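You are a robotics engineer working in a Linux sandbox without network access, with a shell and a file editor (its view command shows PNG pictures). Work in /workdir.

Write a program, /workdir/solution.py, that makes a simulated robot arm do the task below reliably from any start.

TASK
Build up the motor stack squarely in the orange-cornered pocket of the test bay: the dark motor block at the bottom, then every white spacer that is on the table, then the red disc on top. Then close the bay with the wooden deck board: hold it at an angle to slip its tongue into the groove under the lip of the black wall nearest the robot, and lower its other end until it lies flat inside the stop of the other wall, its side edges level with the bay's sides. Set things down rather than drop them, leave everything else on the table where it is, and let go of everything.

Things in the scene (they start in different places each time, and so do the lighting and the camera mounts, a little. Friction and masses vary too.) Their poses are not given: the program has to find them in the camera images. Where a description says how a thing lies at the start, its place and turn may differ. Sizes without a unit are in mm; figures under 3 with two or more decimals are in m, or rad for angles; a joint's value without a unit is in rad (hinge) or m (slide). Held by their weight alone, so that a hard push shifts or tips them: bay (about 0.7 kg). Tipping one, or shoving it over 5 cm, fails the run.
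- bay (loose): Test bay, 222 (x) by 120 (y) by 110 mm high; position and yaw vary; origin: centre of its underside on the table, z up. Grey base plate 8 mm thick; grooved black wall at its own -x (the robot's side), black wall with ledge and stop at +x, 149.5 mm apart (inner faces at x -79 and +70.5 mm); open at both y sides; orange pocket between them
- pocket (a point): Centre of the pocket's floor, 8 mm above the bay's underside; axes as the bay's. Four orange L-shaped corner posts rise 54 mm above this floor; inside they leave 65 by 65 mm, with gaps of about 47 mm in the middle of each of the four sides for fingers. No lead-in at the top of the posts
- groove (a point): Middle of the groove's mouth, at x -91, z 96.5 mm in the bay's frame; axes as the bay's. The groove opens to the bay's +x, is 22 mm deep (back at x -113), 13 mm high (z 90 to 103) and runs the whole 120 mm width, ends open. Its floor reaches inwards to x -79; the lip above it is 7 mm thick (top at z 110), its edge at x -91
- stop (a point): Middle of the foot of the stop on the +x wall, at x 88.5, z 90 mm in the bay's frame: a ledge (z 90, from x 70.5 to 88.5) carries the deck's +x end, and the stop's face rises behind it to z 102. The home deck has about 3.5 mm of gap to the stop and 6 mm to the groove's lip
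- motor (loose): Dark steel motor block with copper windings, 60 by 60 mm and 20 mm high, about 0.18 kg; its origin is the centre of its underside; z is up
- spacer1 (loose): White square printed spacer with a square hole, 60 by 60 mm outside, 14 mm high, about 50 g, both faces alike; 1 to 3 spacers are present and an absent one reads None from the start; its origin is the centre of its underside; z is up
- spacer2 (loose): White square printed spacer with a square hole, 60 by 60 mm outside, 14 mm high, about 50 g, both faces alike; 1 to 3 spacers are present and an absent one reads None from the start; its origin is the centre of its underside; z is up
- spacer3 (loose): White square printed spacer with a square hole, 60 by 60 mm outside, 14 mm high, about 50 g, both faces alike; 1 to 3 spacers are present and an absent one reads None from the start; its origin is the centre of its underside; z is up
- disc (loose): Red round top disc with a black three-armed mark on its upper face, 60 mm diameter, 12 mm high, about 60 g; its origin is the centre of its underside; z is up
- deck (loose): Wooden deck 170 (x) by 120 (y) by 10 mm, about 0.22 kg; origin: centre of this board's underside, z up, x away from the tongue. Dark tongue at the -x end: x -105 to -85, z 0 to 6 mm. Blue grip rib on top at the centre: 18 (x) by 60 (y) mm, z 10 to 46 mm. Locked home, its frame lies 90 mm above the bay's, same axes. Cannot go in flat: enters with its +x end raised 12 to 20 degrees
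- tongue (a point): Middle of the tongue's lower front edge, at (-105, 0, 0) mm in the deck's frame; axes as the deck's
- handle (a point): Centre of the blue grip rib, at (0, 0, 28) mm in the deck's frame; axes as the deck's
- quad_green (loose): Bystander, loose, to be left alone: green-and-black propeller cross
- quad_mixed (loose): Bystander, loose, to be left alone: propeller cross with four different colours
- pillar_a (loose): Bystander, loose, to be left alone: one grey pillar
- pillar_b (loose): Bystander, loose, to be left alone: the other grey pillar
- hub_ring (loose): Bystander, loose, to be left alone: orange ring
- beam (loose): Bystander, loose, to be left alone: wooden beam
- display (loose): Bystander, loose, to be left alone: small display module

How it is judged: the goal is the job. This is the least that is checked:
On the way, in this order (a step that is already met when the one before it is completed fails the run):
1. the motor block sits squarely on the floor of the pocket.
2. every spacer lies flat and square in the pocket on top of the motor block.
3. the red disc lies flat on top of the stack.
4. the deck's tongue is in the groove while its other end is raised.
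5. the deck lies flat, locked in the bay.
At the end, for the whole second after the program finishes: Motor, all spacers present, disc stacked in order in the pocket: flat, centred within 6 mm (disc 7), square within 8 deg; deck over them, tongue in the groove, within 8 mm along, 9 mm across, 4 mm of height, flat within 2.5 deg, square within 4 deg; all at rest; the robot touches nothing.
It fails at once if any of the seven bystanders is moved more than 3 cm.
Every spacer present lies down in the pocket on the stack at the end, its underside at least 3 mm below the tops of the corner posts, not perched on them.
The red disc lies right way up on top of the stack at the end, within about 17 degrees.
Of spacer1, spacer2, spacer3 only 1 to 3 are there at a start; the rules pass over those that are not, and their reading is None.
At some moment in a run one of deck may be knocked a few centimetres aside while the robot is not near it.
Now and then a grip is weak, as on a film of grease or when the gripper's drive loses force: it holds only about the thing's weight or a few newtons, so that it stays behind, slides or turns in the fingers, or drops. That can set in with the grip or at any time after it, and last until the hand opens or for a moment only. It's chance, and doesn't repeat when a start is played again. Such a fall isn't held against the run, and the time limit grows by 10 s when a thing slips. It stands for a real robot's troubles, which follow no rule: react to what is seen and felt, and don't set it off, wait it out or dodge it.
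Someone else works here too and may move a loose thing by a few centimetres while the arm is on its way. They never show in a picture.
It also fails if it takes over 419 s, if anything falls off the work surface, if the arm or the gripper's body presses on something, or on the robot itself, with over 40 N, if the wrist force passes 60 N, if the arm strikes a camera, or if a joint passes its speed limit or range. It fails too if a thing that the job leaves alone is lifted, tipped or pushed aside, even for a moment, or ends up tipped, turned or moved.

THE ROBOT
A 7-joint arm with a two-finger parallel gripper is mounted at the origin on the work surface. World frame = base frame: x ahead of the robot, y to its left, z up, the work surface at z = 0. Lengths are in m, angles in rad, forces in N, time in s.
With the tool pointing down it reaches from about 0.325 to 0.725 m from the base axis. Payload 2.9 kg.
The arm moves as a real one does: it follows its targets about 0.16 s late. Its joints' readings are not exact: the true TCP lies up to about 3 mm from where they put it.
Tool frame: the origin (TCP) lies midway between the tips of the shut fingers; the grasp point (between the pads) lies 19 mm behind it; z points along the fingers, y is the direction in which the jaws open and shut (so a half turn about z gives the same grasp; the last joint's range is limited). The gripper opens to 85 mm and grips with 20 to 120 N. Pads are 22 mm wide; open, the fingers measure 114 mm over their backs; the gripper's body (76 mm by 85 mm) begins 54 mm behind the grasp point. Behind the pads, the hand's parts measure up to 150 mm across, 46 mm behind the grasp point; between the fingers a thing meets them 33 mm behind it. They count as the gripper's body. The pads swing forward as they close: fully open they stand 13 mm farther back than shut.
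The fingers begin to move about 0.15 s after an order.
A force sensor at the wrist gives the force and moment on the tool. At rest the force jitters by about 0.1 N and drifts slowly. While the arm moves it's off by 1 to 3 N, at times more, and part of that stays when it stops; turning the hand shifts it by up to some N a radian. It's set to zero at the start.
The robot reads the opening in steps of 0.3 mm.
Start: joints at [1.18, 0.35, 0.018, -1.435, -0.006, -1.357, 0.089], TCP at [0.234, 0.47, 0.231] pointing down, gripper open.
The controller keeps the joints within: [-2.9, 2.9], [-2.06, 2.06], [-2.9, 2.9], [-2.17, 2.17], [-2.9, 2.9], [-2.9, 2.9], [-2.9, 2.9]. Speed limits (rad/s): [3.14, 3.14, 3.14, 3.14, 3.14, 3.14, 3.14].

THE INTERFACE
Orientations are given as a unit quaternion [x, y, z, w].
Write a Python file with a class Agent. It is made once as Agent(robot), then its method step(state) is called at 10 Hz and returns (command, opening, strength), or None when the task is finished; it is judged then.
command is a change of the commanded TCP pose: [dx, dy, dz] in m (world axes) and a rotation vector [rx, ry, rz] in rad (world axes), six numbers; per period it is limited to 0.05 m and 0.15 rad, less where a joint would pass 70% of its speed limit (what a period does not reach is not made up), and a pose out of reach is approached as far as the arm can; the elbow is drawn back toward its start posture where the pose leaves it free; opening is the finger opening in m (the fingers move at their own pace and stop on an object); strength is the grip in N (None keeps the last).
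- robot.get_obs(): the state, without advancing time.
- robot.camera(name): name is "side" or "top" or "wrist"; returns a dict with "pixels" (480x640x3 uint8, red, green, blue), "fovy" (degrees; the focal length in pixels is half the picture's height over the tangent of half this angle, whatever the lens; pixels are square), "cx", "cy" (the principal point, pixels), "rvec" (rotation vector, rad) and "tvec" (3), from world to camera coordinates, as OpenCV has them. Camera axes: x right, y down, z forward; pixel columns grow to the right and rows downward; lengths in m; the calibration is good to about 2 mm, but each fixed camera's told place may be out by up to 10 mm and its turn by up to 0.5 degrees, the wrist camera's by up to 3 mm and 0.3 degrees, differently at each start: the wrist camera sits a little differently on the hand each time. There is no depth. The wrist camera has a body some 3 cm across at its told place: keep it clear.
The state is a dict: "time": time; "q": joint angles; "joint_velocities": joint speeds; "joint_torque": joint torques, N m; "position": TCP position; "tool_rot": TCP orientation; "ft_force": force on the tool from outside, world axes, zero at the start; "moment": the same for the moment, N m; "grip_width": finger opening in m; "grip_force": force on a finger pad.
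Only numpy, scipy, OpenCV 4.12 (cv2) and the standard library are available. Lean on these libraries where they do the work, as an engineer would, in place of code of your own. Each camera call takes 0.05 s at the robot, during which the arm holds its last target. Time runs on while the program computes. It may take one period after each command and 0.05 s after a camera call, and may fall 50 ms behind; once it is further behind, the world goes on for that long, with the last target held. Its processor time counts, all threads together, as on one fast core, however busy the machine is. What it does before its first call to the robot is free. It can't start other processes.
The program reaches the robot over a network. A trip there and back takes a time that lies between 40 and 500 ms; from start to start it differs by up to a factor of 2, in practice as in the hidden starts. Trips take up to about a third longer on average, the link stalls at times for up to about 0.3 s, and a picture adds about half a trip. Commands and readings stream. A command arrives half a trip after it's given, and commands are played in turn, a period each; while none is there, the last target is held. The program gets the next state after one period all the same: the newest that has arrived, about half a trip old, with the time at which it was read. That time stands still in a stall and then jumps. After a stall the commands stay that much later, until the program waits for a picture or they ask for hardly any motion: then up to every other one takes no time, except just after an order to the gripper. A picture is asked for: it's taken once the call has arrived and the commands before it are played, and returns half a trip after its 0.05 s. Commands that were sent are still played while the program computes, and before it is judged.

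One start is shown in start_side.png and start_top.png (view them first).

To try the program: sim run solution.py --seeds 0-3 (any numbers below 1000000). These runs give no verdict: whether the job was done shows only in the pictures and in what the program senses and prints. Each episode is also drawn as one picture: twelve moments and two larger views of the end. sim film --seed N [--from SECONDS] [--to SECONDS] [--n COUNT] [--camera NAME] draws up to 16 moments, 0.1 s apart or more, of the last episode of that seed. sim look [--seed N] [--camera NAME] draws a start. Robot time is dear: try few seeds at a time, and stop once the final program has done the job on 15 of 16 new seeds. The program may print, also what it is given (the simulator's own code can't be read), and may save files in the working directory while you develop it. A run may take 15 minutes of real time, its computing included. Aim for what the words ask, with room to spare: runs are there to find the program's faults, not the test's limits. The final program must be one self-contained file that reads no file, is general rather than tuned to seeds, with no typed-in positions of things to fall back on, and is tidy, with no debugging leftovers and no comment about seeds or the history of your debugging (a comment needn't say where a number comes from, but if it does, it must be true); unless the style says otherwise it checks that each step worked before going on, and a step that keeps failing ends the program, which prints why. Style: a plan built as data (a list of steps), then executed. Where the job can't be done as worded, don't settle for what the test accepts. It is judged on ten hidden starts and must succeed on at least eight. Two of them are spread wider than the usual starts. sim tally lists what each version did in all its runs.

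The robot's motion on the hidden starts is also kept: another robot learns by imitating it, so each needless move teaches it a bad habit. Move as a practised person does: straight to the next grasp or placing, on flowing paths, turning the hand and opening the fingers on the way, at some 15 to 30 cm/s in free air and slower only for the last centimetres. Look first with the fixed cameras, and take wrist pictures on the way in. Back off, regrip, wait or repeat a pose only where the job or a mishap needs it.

View /workdir/start_side.png

View /workdir/start_top.png

```bash
cd /workdir; ls -la; sim --help; sim run --help; sim film --help; sim look --help; nproc; python3 -V
```

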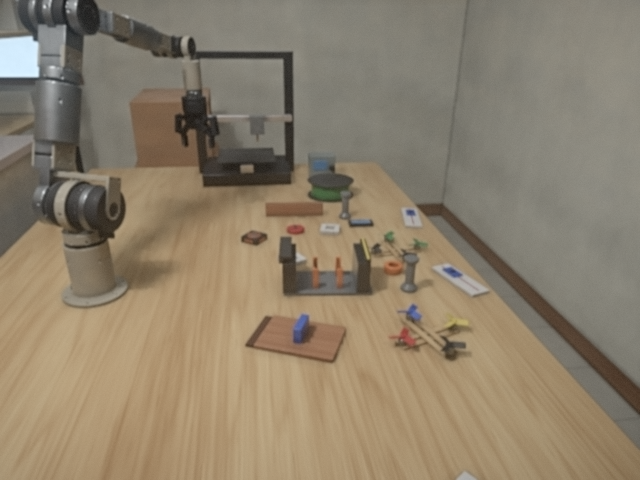

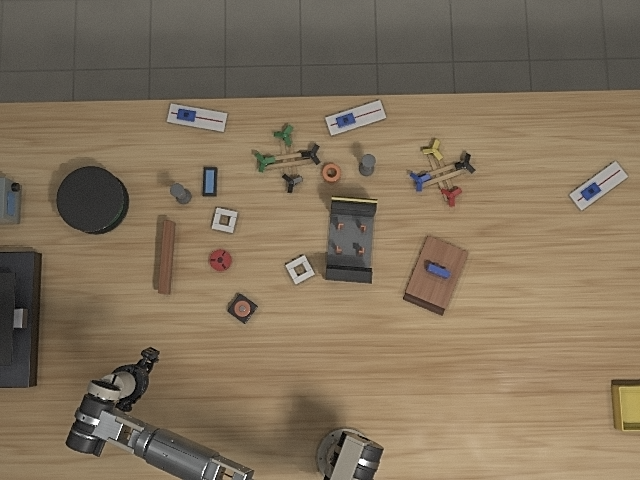

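```text
total 772
drwxr-xr-x  3 agent agent   4096 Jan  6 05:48 .
drwxr-xr-x 23 root  root    4096 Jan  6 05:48 ..
drwxr-xr-x  2 agent agent   4096 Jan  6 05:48 pics
-rw-r--r--  1 agent agent 352718 Jan  1  1970 start_side.png
-rw-r--r--  1 agent agent 418857 Jan  1  1970 start_top.png
usage: sim [-h] {run,look,film,tally} ...

positional arguments:
  {run,look,film,tally}

options:
  -h, --help            show this help message and exit
usage: sim run [-h] [--seeds SEEDS] [--film] program

positional arguments:
  program

options:
  -h, --help     show this help message and exit
  --seeds SEEDS
  --film
usage: sim film [-h] [--seed SEED] [--from START] [--to STOP] [--n N]
                [--camera CAMERA]

options:
  -h, --help       show this help message and exit
  --seed SEED
  --from START
  --to STOP
  --n N
  --camera CAMERA
usage: sim look [-h] [--seed SEED] [--camera CAMERA]

options:
  -h, --help       show this help message and exit
  --seed SEED
  --camera CAMERA
4
Python 3.13.15
```

```bash
cd /workdir; for s in 0 1 2 3 4 5 6 7; do sim look --seed $s --camera top; done; sim look --seed 0 --camera wrist; sim look --seed 1; ls pics; sim tally; python3 -c "import cv2,scipy,matplotlib"
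```

```text
picture: /workdir/pics/look_1.png
picture: /workdir/pics/look_2.png
picture: /workdir/pics/look_3.png
picture: /workdir/pics/look_4.png
picture: /workdir/pics/look_5.png
picture: /workdir/pics/look_6.png
picture: /workdir/pics/look_7.png
picture: /workdir/pics/look_8.png
picture: /workdir/pics/look_9.png
picture: /workdir/pics/look_10.png
look_1.png
look_10.png
look_2.png
look_3.png
look_4.png
look_5.png
look_6.png
look_7.png
look_8.png
look_9.png
no runs yet
Traceback (most recent call last):
  File "<string>", line 1, in <module>
    import cv2,scipy,matplotlib
ModuleNotFoundError: No module named 'matplotlib'
```

```bash
cd /workdir; python3 -c "
import cv2,numpy as np
I=[cv2.imread(f'pics/look_{i}.png') for i in range(1,11)]
print([i.shape for i in I])
cv2.imwrite('m1.png',np.vstack([np.hstack(I[0:3]),np.hstack(I[3:6]),np.hstack(I[6:9])]))"
```

View /workdir/m1.png

```text
[(480, 640, 3), (480, 640, 3), (480, 640, 3), (480, 640, 3), (480, 640, 3), (480, 640, 3), (480, 640, 3), (480, 640, 3), (480, 640, 3), (480, 640, 3)]
```

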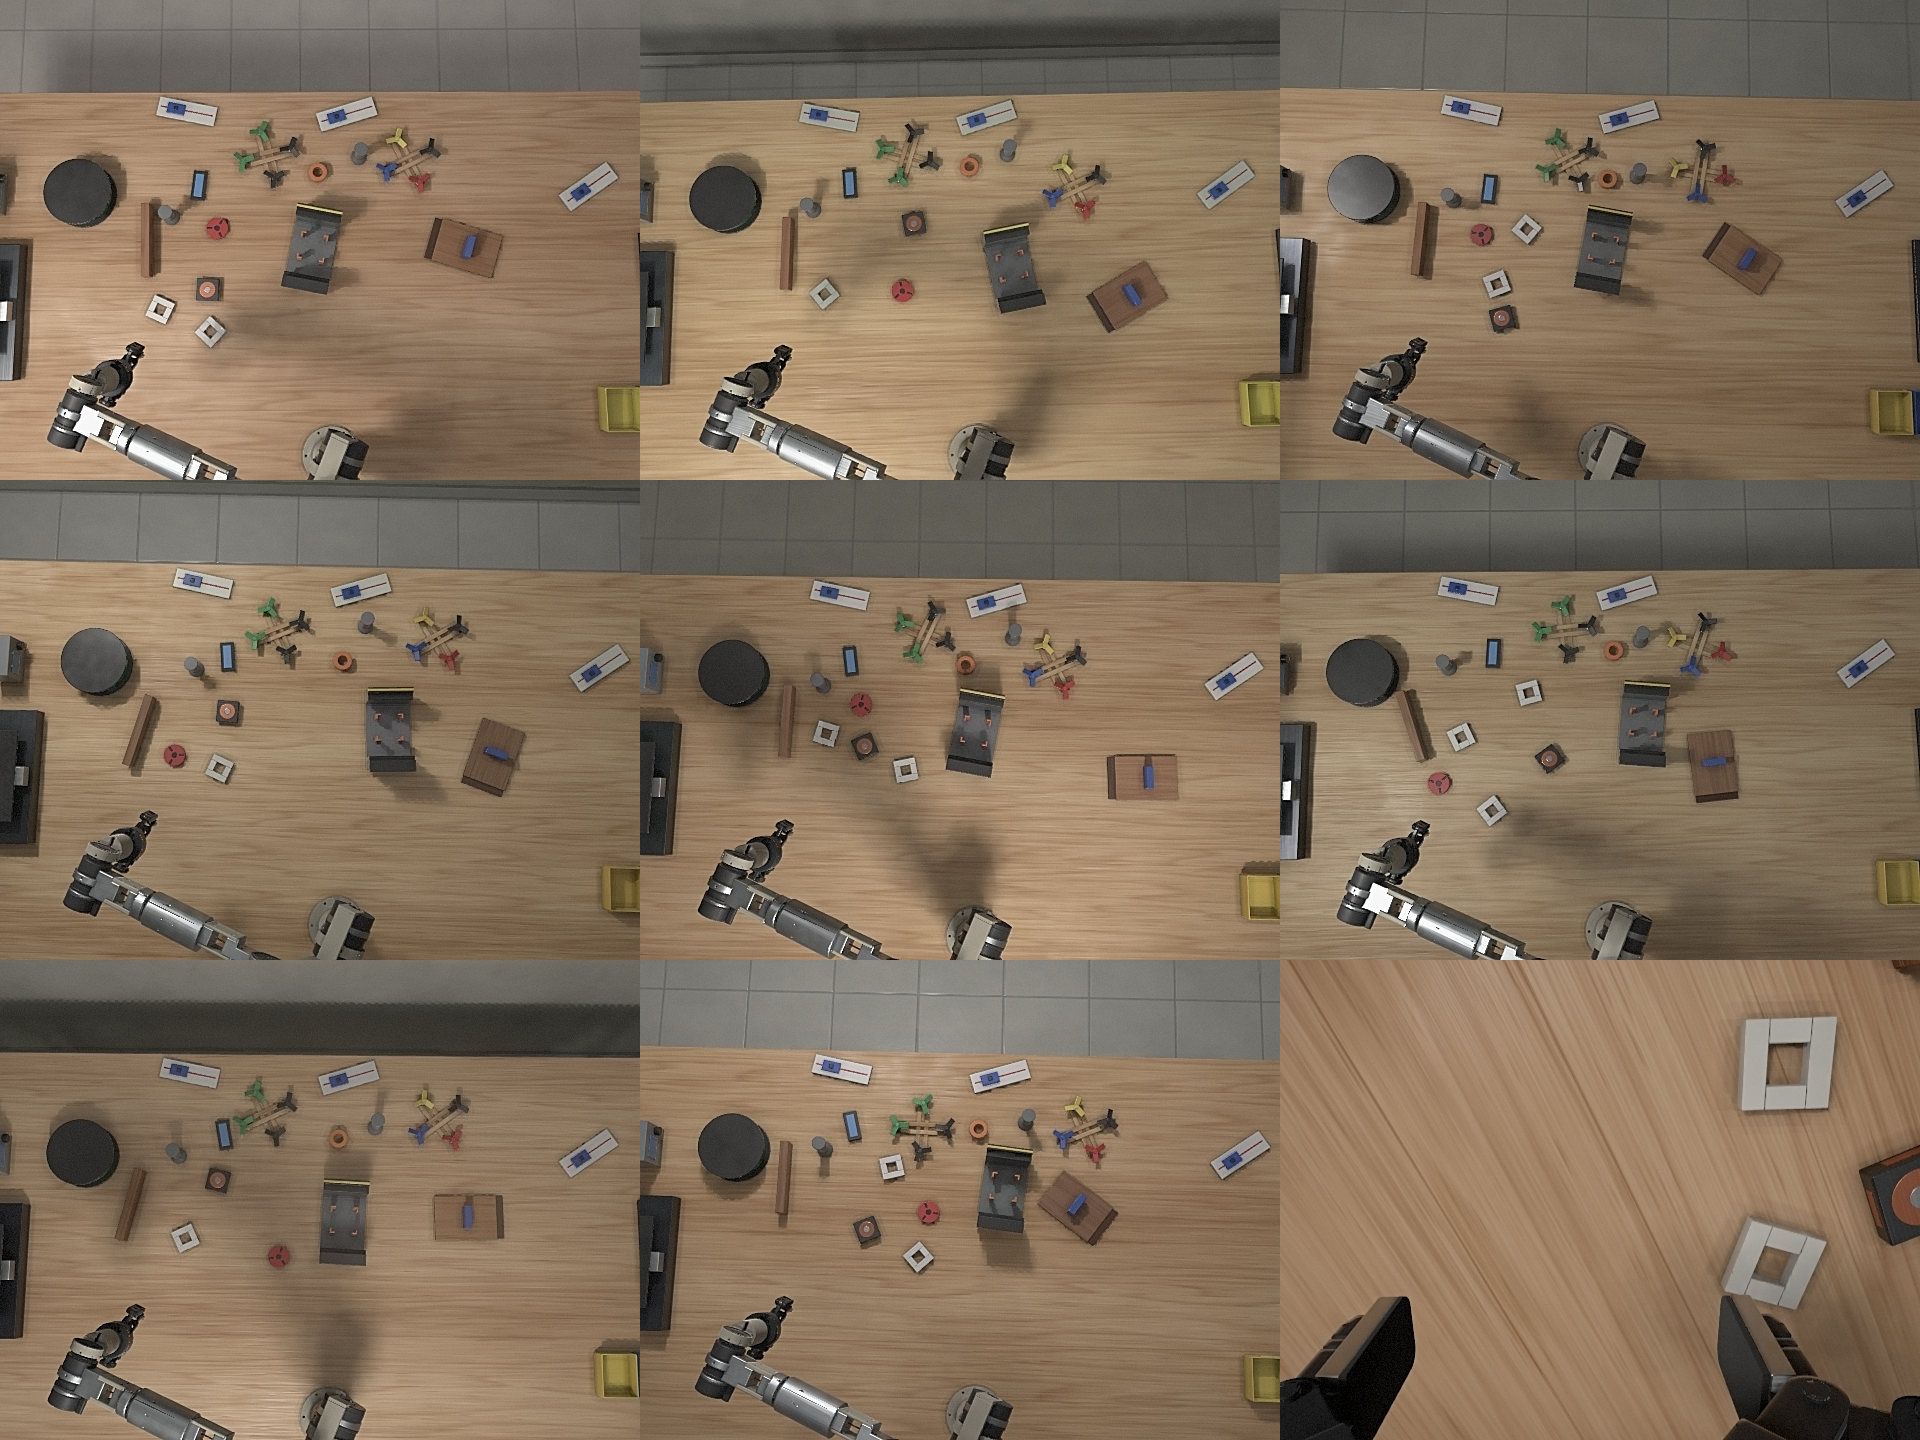

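```bash
cd /workdir; mkdir -p d; cat > probe0.py <<'E'
import numpy as np, pickle, time, os
from scipy.spatial.transform import Rotation as R
class Agent:
    def __init__(s,robot): s.r=robot
    def step(s,st):
        np.set_printoptions(precision=4,suppress=True)
        print(st)
        out={'st':st}
        for n in ('top','side','wrist'):
            c=s.r.camera(n); out[n]=c
            Rc=R.from_rotvec(np.ravel(c['rvec'])).as_matrix(); C=-Rc.T@np.ravel(c['tvec'])
            print(n,list(c),c['fovy'],c['cx'],c['cy'],C,s.r.get_obs()['time'])
        Rt=R.from_quat(st['tool_rot']).as_matrix()
        print(Rt, Rt.T@(C-st['position']), Rt.T@Rc.T,sep='\n')
        pickle.dump(out,open('d/start_%d.pkl'%(int(out['top']['pixels'].sum())%100000),'wb'))
        return None
E
time sim run probe0.py --seeds 0-1; ls d
```

```text
seed 0: ran (2.43 s)
  peaks (forces smoothed over 0.04 s; joint_speed as a share of its limit): {'wrist_N': 0.01, 'joint_speed': 0.0}
  printed:
    {'time': 0.0, 'q': array([ 1.1768,  0.3498,  0.0223, -1.4347, -0.0062, -1.3559,  0.0906]), 'joint_velocities': array([-0.0006, -0.0013, -0.0004,  0.0008,  0.0004,  0.0014,  0.0004]), 'joint_torque': array([ -0.3608, -35.0608,  -1.4892,  17.2572,  -2.0893,  -0.018 ,
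             0.015 ]), 'position': array([0.2337, 0.4708, 0.231 ]), 'tool_rot': array([ 0.8503,  0.5263,  0.    , -0.001 ]), 'ft_force': array([0., 0., 0.]), 'moment': array([-0.0035, -0.0023, -0.0052]), 'grip_force': 0.0, 'grip_width': 0.085536}
    top ['pixels', 'fovy', 'cx', 'cy', 'rvec', 'tvec'] 40.390538935672154 313.3503911260569 239.3554068855748 [0.3502 0.0488 1.7871] 0.25
    side ['pixels', 'fovy', 'cx', 'cy', 'rvec', 'tvec'] 52.10060612899872 319.61508099653173 246.15383047245655 [ 0.3897 -1.1488  0.6033] 0.6167
    wrist ['pixels', 'fovy', 'cx', 'cy', 'rvec', 'tvec'] 49.351162731820104 317.5360190599057 234.28867322412128 [0.2771 0.5352 0.3738] 1.0
    [[ 0.4461  0.895  -0.0011]
     [ 0.895  -0.4461  0.0018]
     [ 0.0011 -0.0017 -1.    ]]
    [ 0.0771  0.0099 -0.1427]
    [[ 0.0005 -0.9543 -0.2987]
     [ 1.      0.0002  0.001 ]
     [-0.0009 -0.2987  0.9543]]
seed 1: ran (2.77 s)
  peaks (forces smoothed over 0.04 s; joint_speed as a share of its limit): {'wrist_N': 0.01, 'joint_speed': 0.0}
  printed:
    {'time': 0.0, 'q': array([ 1.1768,  0.3498,  0.0222, -1.4348, -0.0061, -1.3558,  0.0905]), 'joint_velocities': array([-0.0005, -0.0009,  0.0012,  0.0015,  0.0005,  0.0008,  0.0007]), 'joint_torque': array([ -0.3586, -35.0446,  -1.4814,  17.2766,  -2.0748,  -0.0117,
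             0.0148]), 'position': array([0.2337, 0.4708, 0.231 ]), 'tool_rot': array([ 0.8503,  0.5263,  0.    , -0.001 ]), 'ft_force': array([0., 0., 0.]), 'moment': array([ 0.0052, -0.0118,  0.0035]), 'grip_force': 0.0, 'grip_width': 0.085536}
    top ['pixels', 'fovy', 'cx', 'cy', 'rvec', 'tvec'] 40.390538935672154 313.3503911260569 239.3554068855748 [0.3278 0.0609 1.805 ] 0.35
    side ['pixels', 'fovy', 'cx', 'cy', 'rvec', 'tvec'] 52.10060612899872 319.61508099653173 246.15383047245655 [ 0.3894 -1.1349  0.6182] 0.8
    wrist ['pixels', 'fovy', 'cx', 'cy', 'rvec', 'tvec'] 49.351162731820104 317.5360190599057 234.28867322412128 [0.2771 0.5352 0.3738] 1.2583
    [[ 0.446   0.895  -0.001 ]
     [ 0.895  -0.446   0.0018]
     [ 0.0011 -0.0017 -1.    ]]
    [ 0.0771  0.0099 -0.1428]
    [[ 0.0004 -0.9543 -0.2988]
     [ 1.      0.0002  0.001 ]
     [-0.0009 -0.2988  0.9543]]
2 run
start_56543.pkl
start_92827.pkl

real	0m6.222s
user	0m0.032s
sys	0m0.012s
```

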